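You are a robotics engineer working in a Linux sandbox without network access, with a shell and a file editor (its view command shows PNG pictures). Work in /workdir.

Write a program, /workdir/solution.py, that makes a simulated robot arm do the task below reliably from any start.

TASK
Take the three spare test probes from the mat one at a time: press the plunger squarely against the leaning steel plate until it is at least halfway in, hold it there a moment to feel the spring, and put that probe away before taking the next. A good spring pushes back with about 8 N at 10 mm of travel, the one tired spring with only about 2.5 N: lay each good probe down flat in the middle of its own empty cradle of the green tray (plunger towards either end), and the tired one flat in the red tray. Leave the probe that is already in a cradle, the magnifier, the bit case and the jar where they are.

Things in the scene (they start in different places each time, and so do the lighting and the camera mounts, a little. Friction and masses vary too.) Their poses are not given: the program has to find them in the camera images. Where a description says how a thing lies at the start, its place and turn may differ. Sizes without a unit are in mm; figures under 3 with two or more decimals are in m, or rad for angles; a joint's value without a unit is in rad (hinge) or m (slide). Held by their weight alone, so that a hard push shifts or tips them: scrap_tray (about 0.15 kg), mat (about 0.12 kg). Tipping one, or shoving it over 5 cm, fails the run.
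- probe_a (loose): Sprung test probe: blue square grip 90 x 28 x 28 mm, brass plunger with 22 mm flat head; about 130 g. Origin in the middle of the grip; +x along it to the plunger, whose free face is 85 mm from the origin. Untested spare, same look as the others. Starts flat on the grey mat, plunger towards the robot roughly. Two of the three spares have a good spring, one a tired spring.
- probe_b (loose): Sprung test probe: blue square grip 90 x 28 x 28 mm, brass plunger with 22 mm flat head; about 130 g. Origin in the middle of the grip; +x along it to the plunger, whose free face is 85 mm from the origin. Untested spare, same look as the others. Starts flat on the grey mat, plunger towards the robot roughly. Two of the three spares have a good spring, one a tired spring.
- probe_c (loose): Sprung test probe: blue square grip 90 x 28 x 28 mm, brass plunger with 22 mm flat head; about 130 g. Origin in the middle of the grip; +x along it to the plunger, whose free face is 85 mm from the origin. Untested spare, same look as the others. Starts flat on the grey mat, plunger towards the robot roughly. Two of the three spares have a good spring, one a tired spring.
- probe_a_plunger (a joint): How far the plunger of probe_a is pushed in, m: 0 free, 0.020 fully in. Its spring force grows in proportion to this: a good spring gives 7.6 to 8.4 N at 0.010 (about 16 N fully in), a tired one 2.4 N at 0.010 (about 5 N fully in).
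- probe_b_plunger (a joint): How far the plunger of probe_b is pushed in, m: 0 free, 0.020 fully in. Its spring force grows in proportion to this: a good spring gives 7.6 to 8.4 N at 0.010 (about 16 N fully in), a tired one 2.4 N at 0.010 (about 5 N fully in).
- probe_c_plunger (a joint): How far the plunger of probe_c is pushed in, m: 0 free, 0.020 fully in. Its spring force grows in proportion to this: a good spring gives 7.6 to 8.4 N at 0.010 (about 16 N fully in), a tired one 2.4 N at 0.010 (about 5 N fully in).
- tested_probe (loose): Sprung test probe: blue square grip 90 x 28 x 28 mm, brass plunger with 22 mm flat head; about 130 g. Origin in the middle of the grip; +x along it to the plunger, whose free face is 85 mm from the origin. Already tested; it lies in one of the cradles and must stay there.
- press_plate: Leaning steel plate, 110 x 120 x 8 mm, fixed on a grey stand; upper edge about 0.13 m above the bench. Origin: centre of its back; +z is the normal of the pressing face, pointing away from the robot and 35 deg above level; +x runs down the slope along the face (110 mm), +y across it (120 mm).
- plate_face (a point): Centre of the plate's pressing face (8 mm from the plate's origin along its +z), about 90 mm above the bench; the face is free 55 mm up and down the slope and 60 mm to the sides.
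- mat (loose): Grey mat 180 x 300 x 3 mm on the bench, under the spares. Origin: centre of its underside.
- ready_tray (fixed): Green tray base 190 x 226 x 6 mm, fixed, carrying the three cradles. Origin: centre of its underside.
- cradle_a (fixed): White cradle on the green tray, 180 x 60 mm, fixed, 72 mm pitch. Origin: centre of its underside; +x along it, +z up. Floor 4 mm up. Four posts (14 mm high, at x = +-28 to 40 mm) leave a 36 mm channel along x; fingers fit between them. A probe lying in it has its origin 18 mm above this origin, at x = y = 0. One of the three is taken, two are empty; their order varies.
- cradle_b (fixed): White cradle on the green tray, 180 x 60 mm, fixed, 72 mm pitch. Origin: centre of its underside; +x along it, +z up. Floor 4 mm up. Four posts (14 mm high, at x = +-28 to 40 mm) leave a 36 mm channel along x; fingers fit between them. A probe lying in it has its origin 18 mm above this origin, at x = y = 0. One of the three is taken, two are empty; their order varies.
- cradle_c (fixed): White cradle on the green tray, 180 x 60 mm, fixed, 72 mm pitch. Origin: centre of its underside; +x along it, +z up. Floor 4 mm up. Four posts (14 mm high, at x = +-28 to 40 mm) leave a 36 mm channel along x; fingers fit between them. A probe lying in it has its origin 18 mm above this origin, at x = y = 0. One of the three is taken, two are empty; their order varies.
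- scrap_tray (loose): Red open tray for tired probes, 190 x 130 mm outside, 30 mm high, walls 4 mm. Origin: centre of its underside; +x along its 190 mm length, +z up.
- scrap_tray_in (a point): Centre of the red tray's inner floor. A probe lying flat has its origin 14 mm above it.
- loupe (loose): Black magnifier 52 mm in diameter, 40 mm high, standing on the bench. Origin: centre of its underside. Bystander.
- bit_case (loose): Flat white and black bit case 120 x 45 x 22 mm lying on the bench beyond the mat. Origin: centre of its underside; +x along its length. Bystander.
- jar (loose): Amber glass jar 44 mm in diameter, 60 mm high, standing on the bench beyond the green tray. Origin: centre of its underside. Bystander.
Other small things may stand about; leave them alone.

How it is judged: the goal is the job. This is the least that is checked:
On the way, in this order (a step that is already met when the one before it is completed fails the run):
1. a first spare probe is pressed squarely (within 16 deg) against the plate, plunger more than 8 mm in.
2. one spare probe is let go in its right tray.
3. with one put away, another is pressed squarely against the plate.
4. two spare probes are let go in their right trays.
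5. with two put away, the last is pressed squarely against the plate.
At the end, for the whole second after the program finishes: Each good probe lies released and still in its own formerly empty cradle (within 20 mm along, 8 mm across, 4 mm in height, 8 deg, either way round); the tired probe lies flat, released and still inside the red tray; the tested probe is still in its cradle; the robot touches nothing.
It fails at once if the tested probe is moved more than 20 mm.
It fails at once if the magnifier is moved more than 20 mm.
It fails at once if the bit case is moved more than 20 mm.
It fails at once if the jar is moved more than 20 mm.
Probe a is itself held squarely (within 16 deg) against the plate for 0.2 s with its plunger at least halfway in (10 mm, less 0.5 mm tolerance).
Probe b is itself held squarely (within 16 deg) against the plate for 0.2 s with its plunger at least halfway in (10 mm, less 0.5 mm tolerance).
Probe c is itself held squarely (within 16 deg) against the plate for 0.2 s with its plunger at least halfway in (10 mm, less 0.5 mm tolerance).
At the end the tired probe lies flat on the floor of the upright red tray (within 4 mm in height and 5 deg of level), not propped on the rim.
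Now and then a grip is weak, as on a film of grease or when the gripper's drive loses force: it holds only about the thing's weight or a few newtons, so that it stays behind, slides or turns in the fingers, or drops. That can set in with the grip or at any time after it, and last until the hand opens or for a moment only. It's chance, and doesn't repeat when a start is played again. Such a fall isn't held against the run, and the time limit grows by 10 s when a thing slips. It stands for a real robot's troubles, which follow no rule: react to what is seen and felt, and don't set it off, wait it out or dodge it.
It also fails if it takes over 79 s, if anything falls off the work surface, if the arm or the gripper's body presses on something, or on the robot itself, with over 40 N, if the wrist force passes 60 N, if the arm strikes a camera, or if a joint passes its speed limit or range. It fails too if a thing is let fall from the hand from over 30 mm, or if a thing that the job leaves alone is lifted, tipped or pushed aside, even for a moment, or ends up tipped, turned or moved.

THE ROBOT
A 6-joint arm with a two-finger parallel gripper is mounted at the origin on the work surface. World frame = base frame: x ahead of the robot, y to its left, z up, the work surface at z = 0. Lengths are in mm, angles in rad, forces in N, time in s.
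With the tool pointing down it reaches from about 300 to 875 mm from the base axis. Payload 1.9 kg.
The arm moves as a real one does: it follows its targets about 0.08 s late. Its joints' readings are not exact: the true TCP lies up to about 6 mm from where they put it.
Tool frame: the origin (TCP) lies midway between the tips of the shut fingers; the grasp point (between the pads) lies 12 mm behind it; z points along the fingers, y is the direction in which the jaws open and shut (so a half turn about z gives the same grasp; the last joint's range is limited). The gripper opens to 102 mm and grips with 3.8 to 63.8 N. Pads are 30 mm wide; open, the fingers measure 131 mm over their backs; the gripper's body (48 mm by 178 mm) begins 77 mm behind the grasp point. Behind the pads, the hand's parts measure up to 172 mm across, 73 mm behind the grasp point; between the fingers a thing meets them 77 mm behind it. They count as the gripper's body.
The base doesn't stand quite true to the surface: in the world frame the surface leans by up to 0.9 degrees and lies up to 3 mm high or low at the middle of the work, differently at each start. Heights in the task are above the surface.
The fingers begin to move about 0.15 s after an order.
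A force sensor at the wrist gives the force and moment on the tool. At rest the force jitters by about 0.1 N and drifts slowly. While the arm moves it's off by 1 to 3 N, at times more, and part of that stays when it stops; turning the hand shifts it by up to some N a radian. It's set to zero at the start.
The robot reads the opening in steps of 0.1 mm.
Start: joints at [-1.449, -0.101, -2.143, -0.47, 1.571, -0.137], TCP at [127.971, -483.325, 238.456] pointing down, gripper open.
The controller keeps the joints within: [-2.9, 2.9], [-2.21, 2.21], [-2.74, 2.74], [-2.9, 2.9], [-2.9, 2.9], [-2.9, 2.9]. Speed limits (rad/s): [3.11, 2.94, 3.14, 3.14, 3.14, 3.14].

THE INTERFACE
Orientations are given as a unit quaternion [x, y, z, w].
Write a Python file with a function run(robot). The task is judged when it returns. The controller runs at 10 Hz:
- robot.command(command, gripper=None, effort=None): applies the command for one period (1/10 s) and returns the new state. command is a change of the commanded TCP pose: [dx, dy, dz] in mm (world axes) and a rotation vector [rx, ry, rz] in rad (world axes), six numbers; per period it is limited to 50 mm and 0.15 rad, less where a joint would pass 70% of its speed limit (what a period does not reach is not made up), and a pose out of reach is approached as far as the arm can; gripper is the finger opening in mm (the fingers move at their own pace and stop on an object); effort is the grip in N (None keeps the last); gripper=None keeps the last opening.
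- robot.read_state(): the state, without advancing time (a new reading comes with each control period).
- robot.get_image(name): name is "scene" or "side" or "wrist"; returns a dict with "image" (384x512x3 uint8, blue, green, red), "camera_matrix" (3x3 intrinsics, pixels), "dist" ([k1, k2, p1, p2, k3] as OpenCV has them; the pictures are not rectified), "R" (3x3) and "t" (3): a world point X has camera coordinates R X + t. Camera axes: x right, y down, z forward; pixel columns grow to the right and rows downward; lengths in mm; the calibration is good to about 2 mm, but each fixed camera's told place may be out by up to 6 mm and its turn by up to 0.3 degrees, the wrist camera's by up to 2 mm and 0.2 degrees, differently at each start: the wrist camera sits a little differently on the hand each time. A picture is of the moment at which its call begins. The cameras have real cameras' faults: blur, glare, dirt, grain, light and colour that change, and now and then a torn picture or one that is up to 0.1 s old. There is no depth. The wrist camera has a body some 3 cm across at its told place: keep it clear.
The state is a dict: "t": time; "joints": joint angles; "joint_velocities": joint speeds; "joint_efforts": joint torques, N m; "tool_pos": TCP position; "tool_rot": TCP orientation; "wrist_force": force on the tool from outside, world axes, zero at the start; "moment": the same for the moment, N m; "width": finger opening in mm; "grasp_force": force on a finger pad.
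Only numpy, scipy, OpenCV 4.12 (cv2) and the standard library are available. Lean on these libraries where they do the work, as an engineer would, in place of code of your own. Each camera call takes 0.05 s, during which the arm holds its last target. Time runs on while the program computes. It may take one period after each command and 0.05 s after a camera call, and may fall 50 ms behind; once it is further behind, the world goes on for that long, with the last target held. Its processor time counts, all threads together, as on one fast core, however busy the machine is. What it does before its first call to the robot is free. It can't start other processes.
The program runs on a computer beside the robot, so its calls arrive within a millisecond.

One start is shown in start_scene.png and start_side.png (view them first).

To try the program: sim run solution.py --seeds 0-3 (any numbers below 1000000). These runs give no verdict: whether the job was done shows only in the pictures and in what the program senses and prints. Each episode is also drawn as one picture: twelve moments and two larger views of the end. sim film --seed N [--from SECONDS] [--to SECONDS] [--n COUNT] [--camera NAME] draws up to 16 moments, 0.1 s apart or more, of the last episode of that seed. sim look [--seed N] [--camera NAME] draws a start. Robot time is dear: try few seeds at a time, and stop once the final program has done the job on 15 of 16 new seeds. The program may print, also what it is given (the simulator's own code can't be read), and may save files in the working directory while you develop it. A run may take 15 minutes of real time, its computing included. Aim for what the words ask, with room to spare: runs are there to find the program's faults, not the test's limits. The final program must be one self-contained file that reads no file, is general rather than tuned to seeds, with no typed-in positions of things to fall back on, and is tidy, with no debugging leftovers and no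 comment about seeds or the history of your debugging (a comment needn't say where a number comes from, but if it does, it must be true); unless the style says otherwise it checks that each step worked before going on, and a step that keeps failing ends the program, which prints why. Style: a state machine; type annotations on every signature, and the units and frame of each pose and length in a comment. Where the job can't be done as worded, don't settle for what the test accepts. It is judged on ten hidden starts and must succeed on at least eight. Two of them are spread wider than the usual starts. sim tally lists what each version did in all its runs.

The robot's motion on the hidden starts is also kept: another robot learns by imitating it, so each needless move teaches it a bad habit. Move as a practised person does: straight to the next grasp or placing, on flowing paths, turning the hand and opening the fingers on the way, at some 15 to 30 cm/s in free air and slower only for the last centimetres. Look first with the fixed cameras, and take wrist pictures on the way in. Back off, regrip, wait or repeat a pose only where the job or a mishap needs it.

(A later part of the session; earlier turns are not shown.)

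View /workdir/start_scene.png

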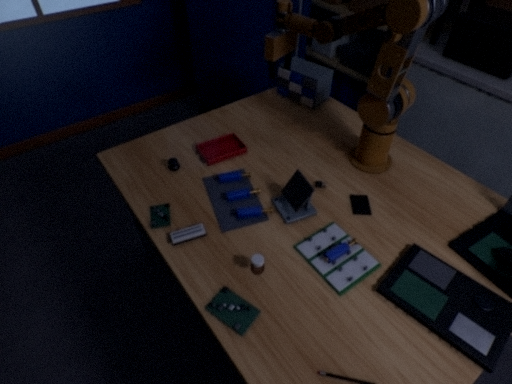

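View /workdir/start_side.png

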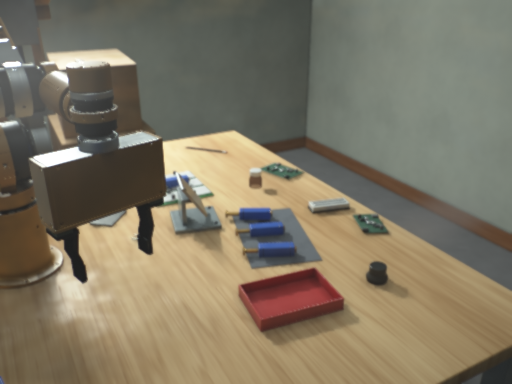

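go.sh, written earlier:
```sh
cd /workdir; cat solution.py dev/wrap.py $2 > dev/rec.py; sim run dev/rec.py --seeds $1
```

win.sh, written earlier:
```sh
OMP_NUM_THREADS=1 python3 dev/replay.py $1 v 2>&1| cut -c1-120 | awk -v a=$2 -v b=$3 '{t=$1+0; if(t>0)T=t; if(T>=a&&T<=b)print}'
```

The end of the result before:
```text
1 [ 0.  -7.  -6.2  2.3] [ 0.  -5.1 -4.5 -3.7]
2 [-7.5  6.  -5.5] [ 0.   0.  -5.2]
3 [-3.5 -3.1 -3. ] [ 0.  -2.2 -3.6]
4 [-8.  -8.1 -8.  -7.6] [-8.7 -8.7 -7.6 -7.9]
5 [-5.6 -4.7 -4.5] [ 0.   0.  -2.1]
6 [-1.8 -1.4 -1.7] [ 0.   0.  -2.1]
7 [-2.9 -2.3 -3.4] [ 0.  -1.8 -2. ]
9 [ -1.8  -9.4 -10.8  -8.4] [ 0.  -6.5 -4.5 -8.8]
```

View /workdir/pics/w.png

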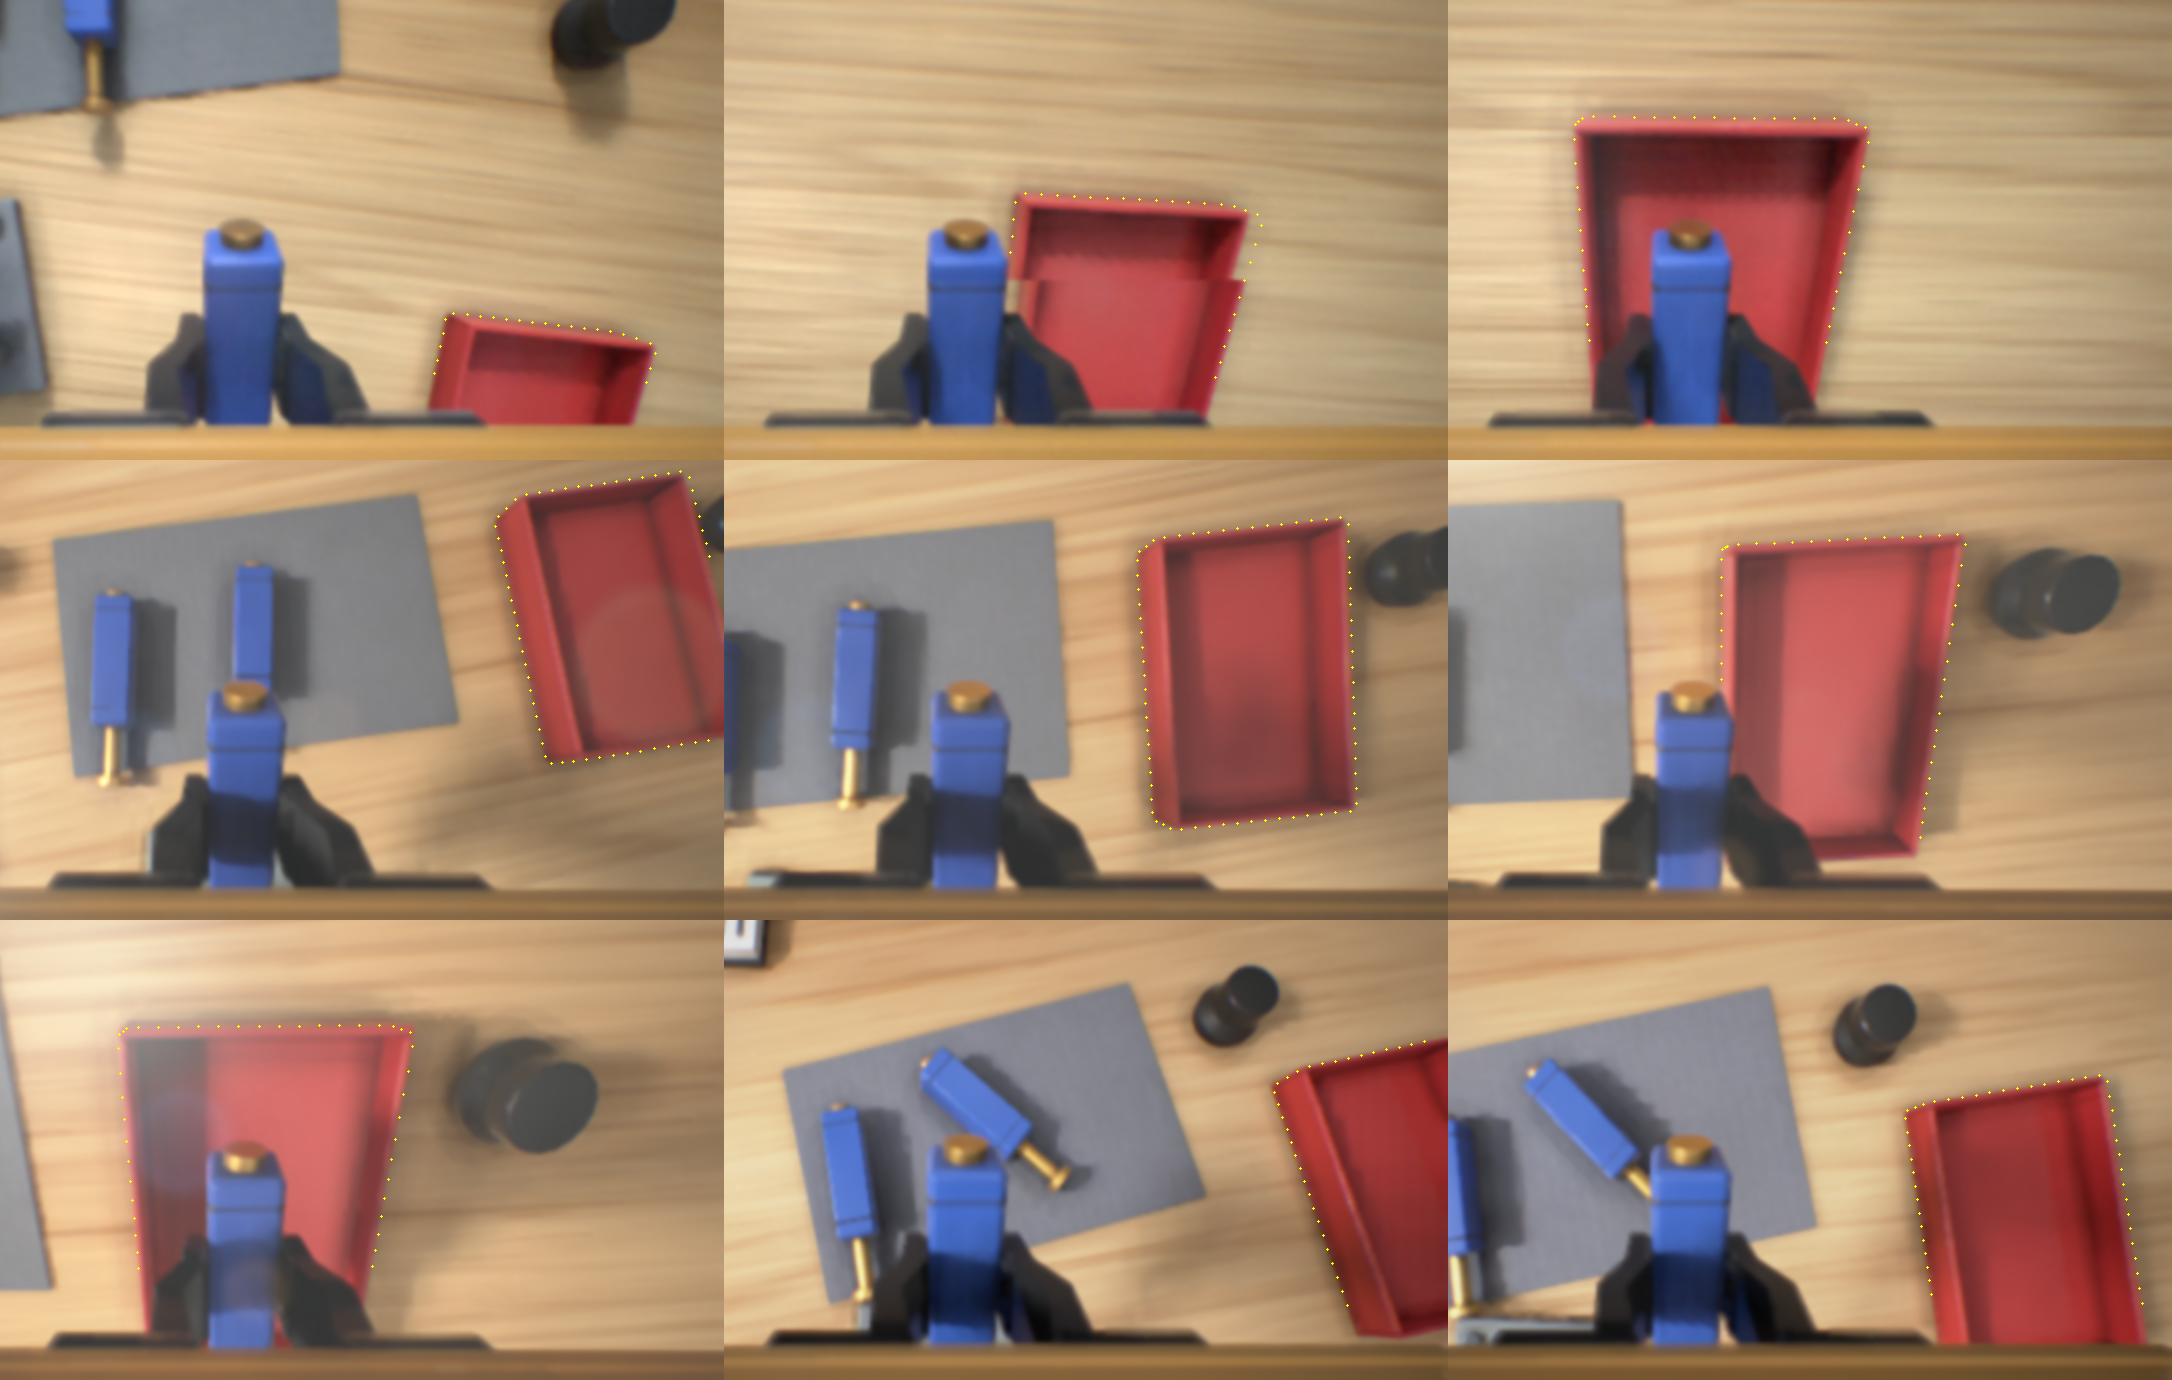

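```bash
cd /workdir; export OMP_NUM_THREADS=1
PYTHONPATH=dev python3 - <<'E'
from ed import Ed
e=Ed()
e.rep("""    hull = box((0, 0, 15), (190, 130, 30))
    return Shape(RED, [(hull.edges(10), Edge.COLOURED)], [hull])""","""    core = box((0, 0, 15), (187, 127, 27))
    return Shape(RED, [(core.edges(10), Edge.COLOURED)], [], rounding=1.5)""")
e.rep("""for view in views)
    matches = match_pattern(blue,""","""for view in views)
    blue = cv2.morphologyEx(blue, cv2.MORPH_TOPHAT, np.ones((23, 23)))     # the mat can look bluish
    matches = match_pattern(blue,""")
e.between("def fit_fallen(","def shaft_shows(",'''def fit_fallen(view: View, rough: Pose, known: Sequence[Pose]) -> tuple[Thing | None, float]:
    """Fit a probe that may lie propped up, not one of the known ones; also gives the fit's merit."""
    ray = (view.eye - rough[:3]) / (view.eye[2] - rough[2])
    best, best_merit = None, 0.5
    for lift, tilt, turn in itertools.product((0.0, 18.0), (0.0, 0.25, -0.25), (0.0, 0.3, -0.3)):
        start = rough + make_pose(lift * ray, turn, tilt)
        probe, _ = fit_edges(view, Thing(PROBE, start, spread(10, 9, 0.15, 0.15)))
        probe, share = fit_edges(view, Thing(PROBE, probe.pose, spread(6, 9, 0.08, 0.12)))
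        merit = share - 0.2 * abs(probe.pose[4])
        if merit > best_merit and all(np.linalg.norm(probe.pose[:3] - pose[:3]) > 18 for pose in known):
            best, best_merit = probe, merit
        if best_merit > 0.85:
            break
    return best, best_merit


''')
e.rep("""def shaft_shows(""","""def shaft_shows(""")
e.between("def track(","CELL = 4.0",'''def track(view: View, thing: Thing) -> bool:
    """Refine a thing's pose in place if the view shows it well."""
    fitted, share = fit_edges(view, thing)
    if thing.shape is PROBE and 0 < share < 0.7:    # it may have been knocked
        loose = spread(8, 3, 0.25)
        nearer, _ = fit_edges(view, Thing(PROBE, thing.pose, loose))
        refitted, new_share = fit_edges(view, Thing(PROBE, nearer.pose, loose))
        if new_share > share + 0.2:
            fitted, share = refitted, new_share
    if share > AGREEMENT:
        thing.pose, thing.spread = fitted.pose, fitted.spread
    return share > AGREEMENT


''')
e.rep("drift * spread(1.5, 0.7, 0.005, 0.0)","drift * spread(1.5, 1.5, 0.005, 0.0)")
e.rep("""# ---------------------------------------------------------------------------------- shapes""","""WRIST_CAMERA = box((70, 13, 159), (44, 44, 44))     # hand frame, with room to spare


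# ---------------------------------------------------------------------------------- shapes""")
e.rep("hand_boxes(max(self.arm.width, self.arm.opening)) + self.carried()","[*hand_boxes(max(self.arm.width, self.arm.opening)), WRIST_CAMERA, *self.carried()]")
e.rep("""            options.append((clearance(descent, hand_boxes(opening), obstacles), shift, tilt, opening))""","""            gap = clearance(descent, [*hand_boxes(opening), WRIST_CAMERA], obstacles)
            options.append((gap, shift, tilt, opening))""")
e.rep("""            if to_go < 90 and arm.jolt @ last_step[:3] < -7 * np.linalg.norm(last_step[:3]):""","""            resistance = -arm.jolt @ last_step[:3] / (np.linalg.norm(last_step[:3]) + 1e-6)
            if resistance > (7 if to_go < 90 else 20):""")
e.rep("""                self.travel(above(70), 45 * UP, 45, things, straight=10)
""","""                if not self.travel(above(70), 45 * UP, 45, things, straight=10):
                    self.rise(arm.target[2] + 40)
                    raise Mishap("the probe caught on something", self.after_slip())
""")
e.rep("""                self.look(things)
                raise Mishap("the probe met something on its way down", self.after_slip())
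""","""                self.slipped = True
                raise Mishap("the probe met something on its way down", self.after_slip())
""")
e.rep("""                self.rise(arm.target[2] + 60)
""","""                self.rise(arm.target[2] + 20)
""")
e.rep("""        arm.opening, arm.effort, self.grip = RELEASE_OPENING, GRIP_FORCE, None
""","""        arm.opening, arm.effort = RELEASE_OPENING, GRIP_FORCE
        self.grip, self.doubts = None, 0
""")
e.rep("        self.grip, self.arm.opening = None, GRASP_OPENING\n","        self.grip, self.doubts, self.arm.opening = None, 0, GRASP_OPENING\n")
e.rep("""        arm.set_fingers(0.0)
        if not 25 < arm.width < 42:
            arm.set_fingers(GRASP_OPENING)
            raise Mishap(f"the fingers closed to {arm.width:.0f} mm", State.SEARCH)
""","""        arm.set_fingers(0.0)
        if 25 < arm.width < 42 and arm.state["grasp_force"] < GRIP_FORCE / 3:
            print(f"{arm.state['t']:.1f} s: the grip is weak, gripping again")
            arm.set_fingers(RELEASE_OPENING)
            arm.set_fingers(0.0)
        if not 25 < (width := arm.width) < 42:
            arm.set_fingers(GRASP_OPENING)
            raise Mishap(f"the fingers closed to {width:.0f} mm", State.SEARCH)
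""")
e.rep("""        self.grip_seen, self.doubts, self.slipped = None, 0, False
""","""        self.grip_seen, self.doubts, self.slipped = None, 0, self.spare.propped
""")
e.rep("the probe does not sit as expected","the probe does not sit squarely in the fingers")
e.rep("    put_away: bool = False\n","    propped: bool = False       # it fell and does not lie flat\n    put_away: bool = False\n")
e.rep("        flat = z < 8 and abs(probe[4]) < 0.1\n","        flat = z < 10 and abs(probe[4]) < 0.1\n")
e.between("    def search(","    def withdraw(",'''    def search(self) -> State:
        arm, spare = self.arm, self.spare
        arm.opening = GRASP_OPENING
        self.rise(HOVER)
        if arm.width < GRASP_OPENING - 5:
            arm.set_fingers(GRASP_OPENING)
        last = spare.thing.pose
        view, probe = self.look_for_spare()
        if probe is None:
            patches = blue_patches([view, *arm.fixed_views()], 1, self.other_probes())
            if not patches:
                raise Mishap("no camera shows the probe", State.SEARCH)
            # Look from a little nearer the robot, and from a new side after each failure.
            yaw = last[3] + 0.3 * (-1) ** spare.mishaps * (spare.mishaps > 1)
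            over = within_yaw_range(make_pose((*patches[0][:2], HOVER + 35), yaw, GRASP_TILT))
            self.travel(lambda: moved(over, -25 * axes(over)[:, 0]), UP, 30, [], straight=0)
            view, probe = self.look_for_spare()
        if probe is None:
            raise Mishap("the wrist camera does not show the probe", State.SEARCH)

        # It most likely points as it did before, unless the brass shaft says otherwise.
        if abs(wrap(probe.pose[3] - last[3])) > np.pi / 2:
            probe.pose = end_for_end(probe.pose)
        if shaft_shows(view, probe.pose, 1) > max(shaft_shows(view, probe.pose, -1), 0) + 0.02:
            probe.pose = end_for_end(probe.pose)
        spare.propped = abs(probe.pose[4]) > 0.1 or probe.pose[2] > spare.home[2] + 15
        if not spare.propped:
            probe.pose[4] = 0.0
        spare.thing = Thing(PROBE, probe.pose, spread(4, 3, 0.04, 0.08 if spare.propped else 1e-4))
        spare.put_away = self.at_destination(probe.pose)
        return State.CHOOSE if spare.put_away else State.PICK

    def look_for_spare(self) -> tuple[View, Thing | None]:
        """A wrist picture, and the present spare if it shows there from end to end."""
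        view, _ = self.arm.wrist_views(self.arm.robot.get_image("wrist"), [])
        for other in self.waiting():
            track(view, other)
        known = self.other_probes()
        best, best_merit = None, 0.0
        for patch in blue_patches([view], 2, known):
            probe, merit = fit_fallen(view, patch, known)
            if probe is not None and merit > best_merit:
                best, best_merit = probe, merit
            if best_merit > 0.7:
                break
        ends = np.array([[-70.0, 0, 0], [70, 0, 0]])
        return view, best if best is not None and view.shows(to_world(best.pose, ends)).all() else None

''')
e.rep("""        waiting = [s.thing for s in self.spares if not s.put_away and s is not self.spare]
        arrived = self.travel(lambda: grasp(shift, tilt), ARCH * UP, 25, [probe, self.plate, *waiting])
""","""        arrived = self.travel(lambda: grasp(shift, tilt), ARCH * UP, 25,
                              [probe, self.plate, *self.waiting()])
""")
e.rep("""    def obstacles(self)""",'''    def waiting(self) -> list[Thing]:
        return [s.thing for s in self.spares if not s.put_away and s is not self.spare]

    def obstacles(self)''')
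e.rep("""def wrap(""",'''def end_for_end(pose: Pose) -> Pose:
    return make_pose(pose[:3], wrap(pose[3] + np.pi), -pose[4])


def wrap(''')
e.rep("""        self.spare.thing = Thing(PROBE, spot(), spread(4, 2, 0.04))
""","""        self.spare.thing, self.spare.propped = Thing(PROBE, spot(), spread(4, 3, 0.04)), False
""")
e.save()
E
sed -i 's/_pk.dump(r.log,open(f\(.\).workdir.data.r{k}.pkl.,.wb.))/_pk.dump(r.log[:_cut(r.log)],open(f"\/workdir\/data\/r{k}.pkl","wb"))/' dev/wrap.py
sed -i 's/^_run=run/def _cut(l):\n    n=[i for i,e in enumerate(l) if e[0]=="i"]\n    return n[108] if len(n)>108 else len(l)\n_run=run/' dev/wrap.py; tail -5 dev/wrap.py
sim run dev/grab.py --seeds 100-127 | grep -c "^seed.*ran"
cat > dev/ts.py <<'E'
import sys,pickle,glob; sys.path.insert(0,'.')
import solution as S, numpy as np,cv2
np.set_printoptions(precision=0,suppress=True,linewidth=190)
mp=S.match_pattern;notes=[]
def m2(*a):
    if a[3]>1: notes.append([round(c,2) for p,c in mp(*a[:3],5)][2:])
    return mp(*a)
S.match_pattern=m2
fe=S.fit_edges
def f2(v,t):
    f,s=fe(v,t);notes.append(int(s*100));return f,s
S.fit_edges=f2
class R:
    def __init__(s,d): s.d=d;s.i=0
    def read_state(s): return s.d['state']
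    def get_image(s,n): s.i+=1;return s.d[n][s.i%3]
ims=[]
for k in range(len(glob.glob('data/g*.pkl'))):
    j=S.Job(R(pickle.load(open(f'data/g{k}.pkl','rb'))));notes.clear()
    try: j.survey()
    except S.Failure as e: print(k,e,notes);continue
    print(k,j.taken,j.plate.pose[:2],round(j.plate.pose[3],2),j.ready.pose[:2],j.scrap.pose[:2],notes)
    v=j.arm.fixed_views()[0];im=np.clip(v.image*170,0,255).astype('u1')
    for t in [j.plate,j.ready,j.scrap,S.Thing(S.PROBE,j.cradle_pose(j.taken),None)]+[s.thing for s in j.spares]:
        i,n=S.edge_samples(v,t.shape,t.pose)
        for q in v.project(S.to_world(t.pose,t.shape.points[i])).round().astype(int): im[q[1],q[0]]=(0,255,255)
    if k>11: ims.append(im[100:340,160:420])
while len(ims)%7: ims.append(ims[0]*0)
cv2.imwrite('pics/t.png',np.vstack([np.hstack(ims[i:i+7]) for i in range(0,len(ims),7)]))
E
python3 dev/ts.py
```

View /workdir/pics/t.png

```text
def run(robot):
    r=_Rec(robot)
    try: _run(r)
    finally:
        k=len(_gl.glob('/workdir/data/r*.pkl')); _pk.dump(r.log[:_cut(r.log)],open(f"/workdir/data/r{k}.pkl","wb")); print('log',k)
28
0 1 [419. -27.] -0.24 [604. 274.] [ 367. -320.] [83, 38, 100, 97, [0.3, 0.22, 0.07], 100, 95, 100, 100, 100, 88, 70, 79]
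1 0 [423.  63.] 0.24 [535. 316.] [ 365. -364.] [81, 33, 100, 100, [0.45, 0.45, 0.08], 74, 96, 95, 66, 60, 95, 86, 48]
2 2 [411.  37.] -0.2 [529. 316.] [ 571. -291.] [70, 14, 97, 100, [0.31, 0.21, 0.06], 94, 91, 87, 90, 95, 96, 61, 78]
3 2 [425. -42.] 0.09 [538. 188.] [ 484. -417.] [88, 16, 100, 98, [0.46, 0.4, 0.06], 95, 90, 86, 58, 92, 64, 69, 54]
4 1 [438.  44.] -0.21 [576. 273.] [ 380. -449.] [83, 33, 100, 90, [0.35, 0.3, 0.06], 90, 91, 91, 90, 91, 95, 66, 64]
5 2 [407.  -8.] 0.03 [547. 240.] [ 465. -373.] [67, 31, 100, 98, [0.27, 0.18, 0.06], 90, 88, 85, 88, 97, 80, 72, 46]
6 0 [432. -27.] -0.12 [503. 301.] [ 423. -373.] [80, 17, 61, 98, [0.58, 0.57, 0.11], 70, 95, 81, 93, 63, 93, 57, 74]
7 2 [390. 135.] 0.14 [596. 298.] [ 449. -463.] [80, 40, 100, 100, [0.27, 0.24, 0.04], 98, 100, 98, 91, 100, 100, 85, 74]
8 2 [425.  78.] -0.04 [600. 281.] [ 404. -340.] [82, 43, 98, 98, [0.34, 0.23, 0.08], 94, 100, 95, 100, 91, 96, 64, 90]
9 1 [451.  56.] 0.15 [548. 316.] [ 438. -271.] [67, 17, 98, 98, [0.27, 0.1, 0.02], 87, 91, 91, 91, 89, 88, 70, 65]
10 0 [421. -85.] -0.18 [646. 238.] [ 508. -455.] [79, 43, 100, 100, [0.4, 0.31, 0.06], 94, 93, 87, 93, 92, 95, 70, 76]
11 2 [460.  38.] -0.25 [419. 266.] [ 385. -260.] [72, 0, 100, 100, [0.53, 0.51, 0.09], 100, 88, 92, 88, 94, 93, 64, 63]
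12 1 [501.  31.] 0.04 [411. 270.] [ 530. -407.] [72, 27, 98, 100, [0.28, 0.25, 0.08], 98, 90, 100, 87, 100, 95, 80, 53]
13 1 [517.  61.] 0.16 [503. 304.] [ 336. -390.] [78, 0, 100, 100, [0.24, 0.2, 0.03], 91, 88, 87, 85, 98, 35, 74, 71]
14 0 [433.  35.] -0.21 [635. 196.] [ 380. -364.] [89, 41, 68, 100, [0.46, 0.44, 0.09], 71, 97, 74, 90, 94, 96, 52, 81]
15 2 [388. 127.] -0.09 [575. 285.] [ 410. -446.] [75, 33, 70, 100, [0.55, 0.52, 0.06], 87, 93, 98, 98, 84, 85, 67, 84]
16 2 [425.  83.] -0.17 [618. 205.] [ 349. -369.] [82, 34, 88, 100, [0.5, 0.46, 0.09], 91, 100, 80, 98, 85, 90, 56, 75]
17 2 [480. -78.] -0.05 [438. 222.] [ 493. -440.] [78, 21, 100, 100, [0.32, 0.29, 0.07], 100, 100, 97, 93, 100, 74, 74, 48]
18 0 [451.  98.] -0.01 [531. 304.] [ 391. -285.] [88, 18, 100, 100, [0.3, 0.29, 0.05], 94, 93, 95, 91, 100, 90, 83, 68]
19 2 [436.  14.] 0.12 [629. 256.] [ 331. -281.] [81, 44, 94, 98, [0.38, 0.37, 0.03], 86, 96, 87, 98, 92, 98, 79, 45]
20 0 [463.  49.] -0.12 [509. 265.] [ 562. -407.] [76, 20, 98, 98, [0.34, 0.26, 0.09], 92, 91, 90, 93, 94, 93, 66, 53]
21 2 [423. -36.] -0.11 [577. 220.] [ 421. -302.] [67, 27, 100, 100, [0.3, 0.22, 0.05], 89, 93, 86, 90, 94, 88, 67, 65]
22 0 [411. -76.] -0.05 [597. 232.] [ 335. -285.] [73, 49, 94, 98, [0.26, 0.23, 0.08], 95, 98, 97, 100, 98, 100, 68, 75]
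23 1 [ 402. -108.] 0.07 [529. 307.] [ 416. -351.] [75, 22, 92, 98, [0.49, 0.48, 0.06], 86, 93, 79, 86, 78, 91, 62, 78]
24 1 [418. -16.] -0.25 [546. 280.] [ 353. -380.] [84, 35, 98, 100, [0.5, 0.48, 0.18], 84, 90, 87, 98, 64, 82, 61, 68]
25 0 [447. -41.] -0.06 [454. 236.] [ 381. -356.] [81, 24, 100, 97, [0.31, 0.27, 0.03], 91, 93, 94, 90, 92, 81, 66, 70]
26 0 [402. -50.] 0.02 [509. 314.] [ 473. -414.] [62, 18, 100, 100, [0.42, 0.29, 0.03], 86, 95, 88, 90, 95, 95, 73, 78]
27 2 [425. -45.] 0.09 [446. 227.] [ 544. -315.] [75, 12, 95, 92, [0.45, 0.37, 0.15], 97, 64, 95, 54, 92, 83, 63, 49]
28 1 [463.  92.] 0.23 [510. 309.] [ 463. -472.] [74, 0, 100, 98, [0.35, 0.27, 0.09], 92, 95, 92, 87, 91, 62, 78, 49]
29 1 [477. -21.] -0.08 [501. 303.] [ 352. -365.] [85, 23, 100, 100, [0.31, 0.3, 0.06], 97, 87, 91, 87, 98, 98, 73, 84]
30 1 [429.  90.] -0.14 [548. 295.] [ 437. -403.] [87, 25, 100, 100, [0.26, 0.25, 0.05], 95, 98, 89, 95, 86, 93, 72, 68]
31 0 [483. -87.] -0.18 [490. 242.] [ 519. -430.] [83, 39, 100, 100, [0.26, 0.24, 0.1], 92, 98, 97, 98, 92, 96, 65, 76]
32 0 [430. -44.] 0.05 [512. 291.] [ 377. -336.] [81, 18, 100, 95, [0.34, 0.27, 0.15], 92, 91, 95, 91, 98, 93, 71, 45]
33 2 [450. -54.] 0.03 [515. 314.] [ 400. -441.] [87, 22, 100, 100, [0.35, 0.29, 0.06], 100, 100, 100, 92, 100, 83, 75, 70]
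34 2 [432. -40.] -0.15 [426. 252.] [ 320. -382.] [65, 35, 100, 97, [0.27, 0.14, 0.1], 98, 98, 97, 100, 92, 98, 65, 67]
35 1 [413. -44.] -0.17 [528. 300.] [ 349. -436.] [71, 22, 100, 81, [0.18, 0.18, 0.06], 91, 50, 95, 79, 92, 54, 73, 23]
36 1 [417. 141.] 0.15 [620. 248.] [ 370. -425.] [84, 34, 100, 92, [0.31, 0.27, 0.05], 98, 91, 89, 80, 89, 88, 69, 39]
37 0 [ 418. -148.] 0.2 [552. 299.] [ 392. -472.] [73, 31, 100, 100, [0.36, 0.34, 0.08], 98, 93, 100, 96, 100, 95, 71, 55]
38 2 [409.  16.] 0.24 [561. 320.] [ 393. -418.] [84, 18, 100, 100, [0.4, 0.32, 0.05], 97, 100, 98, 100, 91, 100, 82, 60]
39 2 [395. -78.] 0.21 [563. 285.] [ 406. -304.] [80, 31, 98, 100, [0.58, 0.3, 0.08], 90, 85, 83, 93, 80, 96, 67, 49]
```

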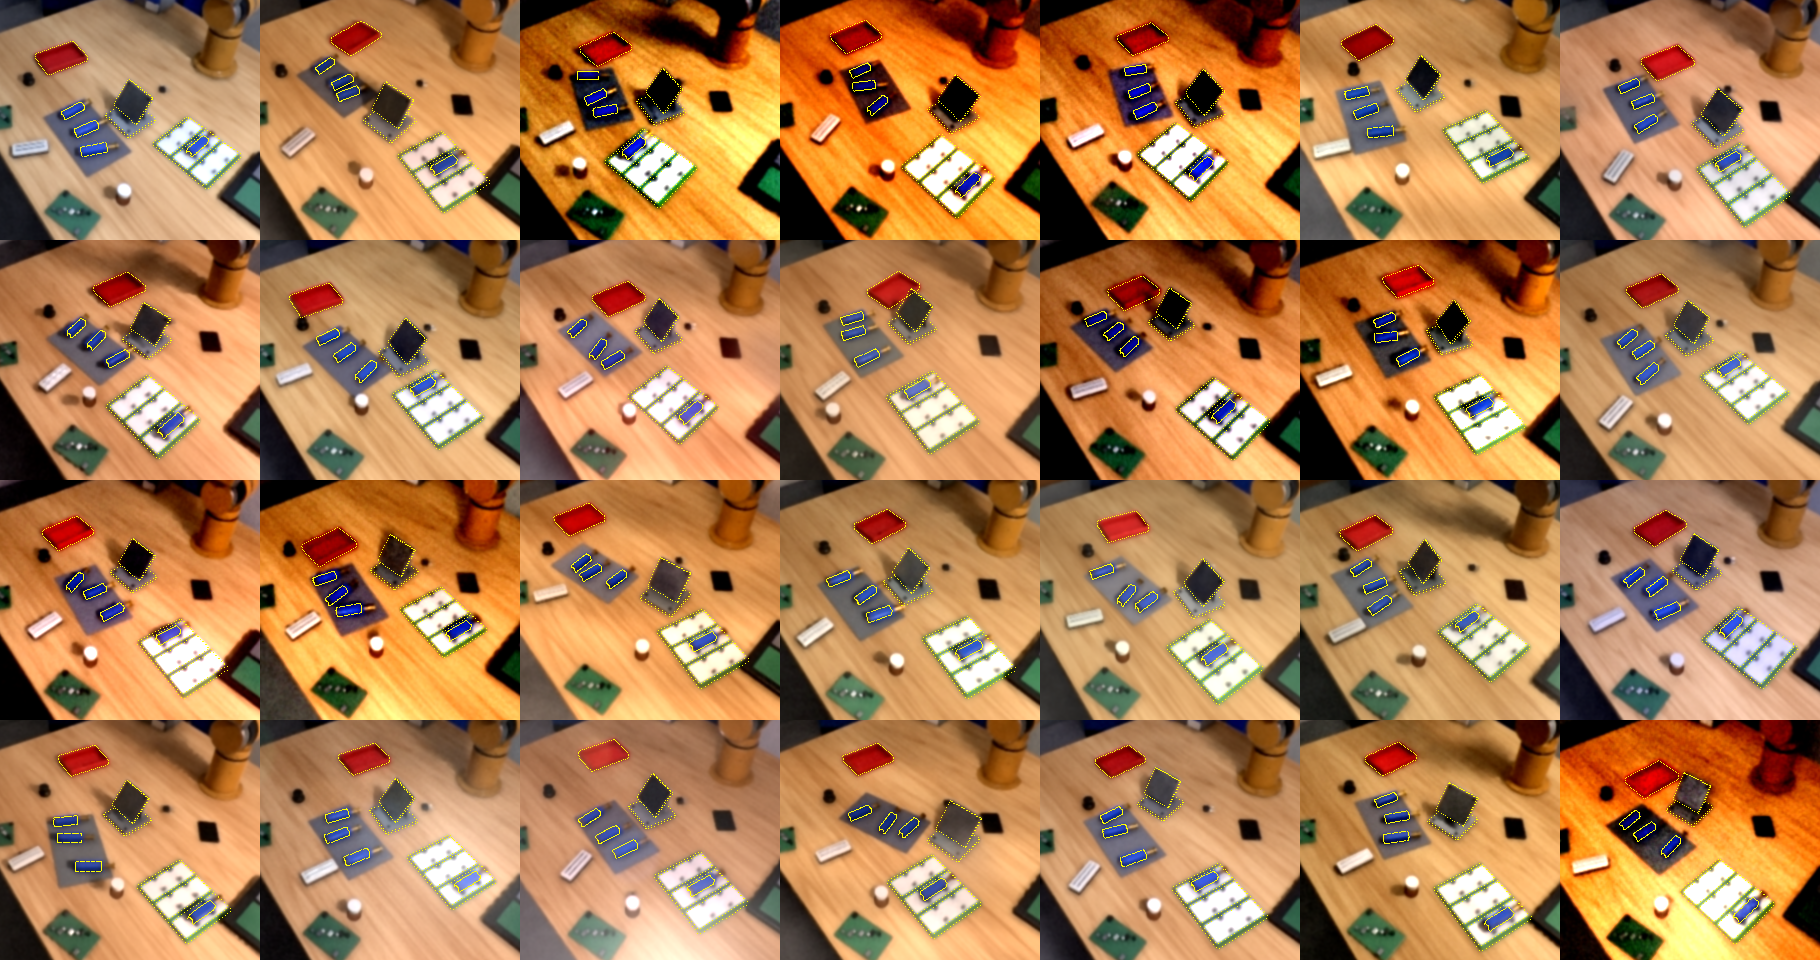

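```bash
cd /workdir; export OMP_NUM_THREADS=1
PYTHONPATH=dev python3 - <<'E'
from ed import Ed
e=Ed()
e.rep("blue_patches(views, 3, [self.cradle_pose(self.taken)])","blue_patches(views, 3, [self.cradle_pose(index) for index in range(3)])")
e.rep("GRASP_TILT = np.radians(-15.0)  # rad; sharing the plate's slope keeps the wrist from the base\n","")
e.rep("(GRASP_TILT, 0.0)","(self.grasp_tilt(), 0.0)")
e.rep("yaw, GRASP_TILT))","yaw, self.grasp_tilt()))")
e.rep("""    def other_probes(""",'''    def grasp_tilt(self) -> float:
        """Hand tilt (rad) for gripping: leaning back here keeps the wrist from the base at the plate."""
        return float(np.radians(np.interp(np.linalg.norm(self.plate.pose[:2]), (350, 390), (-25, -15))))

    def other_probes(''')
e.rep("""        self.spare: Spare
""","""        self.spare: Spare                       # the one being worked on
""")
e.save()
s=open('dev/inj.py').read()
s=s[:s.index('CASES=[')]+"CASES=[[(1,'drop',22),(3,'drop',36)],[(1,'blip',15),(3,'drop',55)],[(1,'drop',42),(3,'weak',3)],[(2,'drop',8),(3,'drop',48)]]\n"
s+="_gt=Job.grasp_tilt\nJob.grasp_tilt=lambda self: np.radians(-25) if self.taken==0 else _gt(self)\n"
open('dev/inj.py','w').write(s)
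E
rm -f data/case*; cp solution.py dev/v3.py; bash dev/go.sh 6-9 dev/inj.py
```

```text
seed 6: ran (47.5 s, 0.1 s of it while the program computed)
  peaks (forces smoothed over 0.04 s; joint_speed as a share of its limit): {'wrist_N': 15.26, 'joint_speed': 0.49}
  printed:
    case [(2, 'drop', 8), (3, 'drop', 48)]
    8.6 s: 3.5 N at 14.8 mm, a tired spring
    inject drop 16.5
    17.3 s, PRESS: the probe left the fingers
    21.0 s, PICK: the probe does not sit squarely in the fingers
    31.6 s: 11.4 N at 14.4 mm, a good spring
    42.1 s: 11.4 N at 14.2 mm, a good spring
    46.2 s: all three probes are tested and put away
    log 11
seed 7: ran (53.43 s, 0.28 s of it while the program computed)
  peaks (forces smoothed over 0.04 s; joint_speed as a share of its limit): {'wrist_N': 31.95, 'joint_speed': 0.5}
  printed:
    case [(1, 'blip', 15), (3, 'drop', 55)]
    inject blip 6.15
    6.8 s, PRESS: the probe left the fingers
    13.2 s: 3.6 N at 14.6 mm, a tired spring
    23.7 s: 11.3 N at 14.0 mm, a good spring
    inject drop 25.55
    26.4 s, PUT_AWAY: the probe left the fingers
    29.1 s, PICK: the probe does not sit squarely in the fingers
    41.3 s: 10.9 N at 13.9 mm, a good spring
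    43.5 s, PUT_AWAY: the probe shifted in the fingers
    52.1 s: all three probes are tested and put away
    log 13
seed 8: ran (50.43 s, 0.12 s of it while the program computed)
  peaks (forces smoothed over 0.04 s; joint_speed as a share of its limit): {'wrist_N': 15.53, 'joint_speed': 0.52}
  printed:
    case [(1, 'drop', 42), (3, 'weak', 3)]
    8.8 s: 3.4 N at 14.7 mm, a tired spring
    inject drop 8.78
    9.5 s, PUT_AWAY: the probe left the fingers
    inject weak 20.48
    24.2 s, PRESS: the probe slid in the fingers
    35.6 s: 11.8 N at 14.5 mm, a good spring
    45.6 s: 11.1 N at 14.3 mm, a good spring
    49.1 s: all three probes are tested and put away
    log 12
seed 9: ran (29.27 s, 0.17 s of it while the program computed)
  peaks (forces smoothed over 0.04 s; joint_speed as a share of its limit): {'wrist_N': 34.23, 'joint_speed': 0.48}
  printed:
    case [(1, 'drop', 22), (3, 'drop', 36)]
    inject drop 6.92
    7.5 s, PRESS: the probe left the fingers
    9.3 s, PICK: the fingers met something above the probe
    13.4 s, PRESS: the probe shifted in the fingers
    20.2 s, PICK: the probe does not sit squarely in the fingers
    inject drop 27.02
    27.3 s, PRESS: the probe slid in the fingers
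    28.0 s, SET_DOWN: the probe left the fingers
    Stopped: SET_DOWN keeps failing: the probe left the fingers
    log 10
seed 6 drawn, picture: /workdir/pics/film_58_6.png
seed 7 drawn, picture: /workdir/pics/film_58_7.png
seed 8 drawn, picture: /workdir/pics/film_58_8.png
seed 9 drawn, picture: /workdir/pics/film_58_9.png
4 run
```

```bash
cd /workdir; bash dev/win.sh 13 41.5 47.5; echo;  bash dev/win.sh 10 7.4 20.3 | grep -vE " v *[0-9]+ \[" ; python3 dev/wim.py 13 41 52; python3 dev/wim.py 10 7.4 22 pics/w2.png
```

View /workdir/pics/w.png

View /workdir/pics/w2.png

View /workdir/pics/film_58_7.png

```text

   spring -0.7 -0.82 [ 0.8  -1.25  0.4 ]
   spring 1.9 -1.11 [0.24 1.5  0.05]
7.5 s, PRESS: the probe left the fingers
   7.92 probe [617.59  27.6   11.01   0.19  -0.  ] 0.81
   7.92 probe [609.69 127.35  10.42   0.19  -0.  ] 0.94
   7.92 probe [610.93  69.23   9.63   0.1   -0.05] 0.97
   7.92 probe [612.    69.11   6.48   0.1   -0.05] 0.95
   8.62 probe [610.24  69.09   7.98   0.1    0.  ] 0.98
   8.62 probe [616.76  27.37  10.61   0.19   0.  ] 0.92
   8.62 probe [608.28 126.88  12.     0.19  -0.  ] 0.82
   8.77 probe [610.01  69.12   9.28   0.1   -0.  ] 1.00
   8.77 probe [616.62  27.28  10.08   0.19   0.  ] 0.95
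   8.77 probe [608.14 126.71  12.53   0.19  -0.  ] 0.73
9.3 s, PICK: the fingers met something above the probe
   10.27 probe [620.16  26.51   9.26   0.19   0.  ] 1.00
   10.27 probe [608.34 126.92  12.72   0.19  -0.  ] 0.71
   10.27 probe [609.57  69.33  11.57   0.1    0.02] 1.00
   10.27 probe [609.99  69.39  12.25   0.1   -0.02] 1.00
   10.67 probe [610.1   69.36  12.09   0.09  -0.  ] 0.99
   10.67 probe [620.45  26.6    9.67   0.19   0.  ] 1.00
   10.67 probe [608.38 126.77  13.12   0.19  -0.  ] 0.70
   10.67 probe [608.55 126.8   13.91   0.2   -0.  ] 0.68
   10.67 probe [608.65 126.68  14.77   0.2   -0.  ] 0.68
   11.02 probe [610.07  69.24  12.11   0.1   -0.  ] 0.95
   11.02 probe [620.41  26.65  10.12   0.19   0.  ] 0.93
   11.02 probe [608.38 126.18  13.01   0.19  -0.  ] 0.95
   12.12 HAND [26.76 -0.71 -2.49 -0.    0.23] 0.86 across 0.7 nearer 3.6
   12.72 HAND [27.12 -0.87 -4.48 -0.    0.23] 0.90 across 0.8 nearer 2.3
   13.07 HAND [29.14 -0.45 -6.27  0.    0.21] 0.62 across 4.7 nearer 4.7
   13.22 HAND [30.17 -0.54 -6.52  0.    0.26] 0.69 across 4.8 nearer 2.7
13.4 s, PRESS: the probe shifted in the fingers
   18.42 probe [621.17  26.71  10.13   0.19  -0.  ] 0.93
   18.42 probe [609.19 126.17  12.15   0.19  -0.  ] 0.99
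   18.42 probe [643.98 -77.25   6.57  -0.11  -0.11] 0.97
   18.42 probe [643.19 -77.34   4.04  -0.11  -0.15] 0.97
   18.72 probe [643.16 -77.35   3.96  -0.11  -0.15] 1.00
   18.72 probe [621.85  26.72  10.57   0.19  -0.  ] 0.94
   18.72 probe [609.64 126.14  11.62   0.19  -0.  ] 0.99
   19.07 probe [642.72 -77.21   3.9   -0.11  -0.13] 0.96
   19.07 probe [622.11  27.09  10.23   0.18  -0.  ] 0.95
   19.07 probe [609.76 126.45  11.41   0.19  -0.  ] 0.98
20.2 s, PICK: the probe does not sit squarely in the fingers
```

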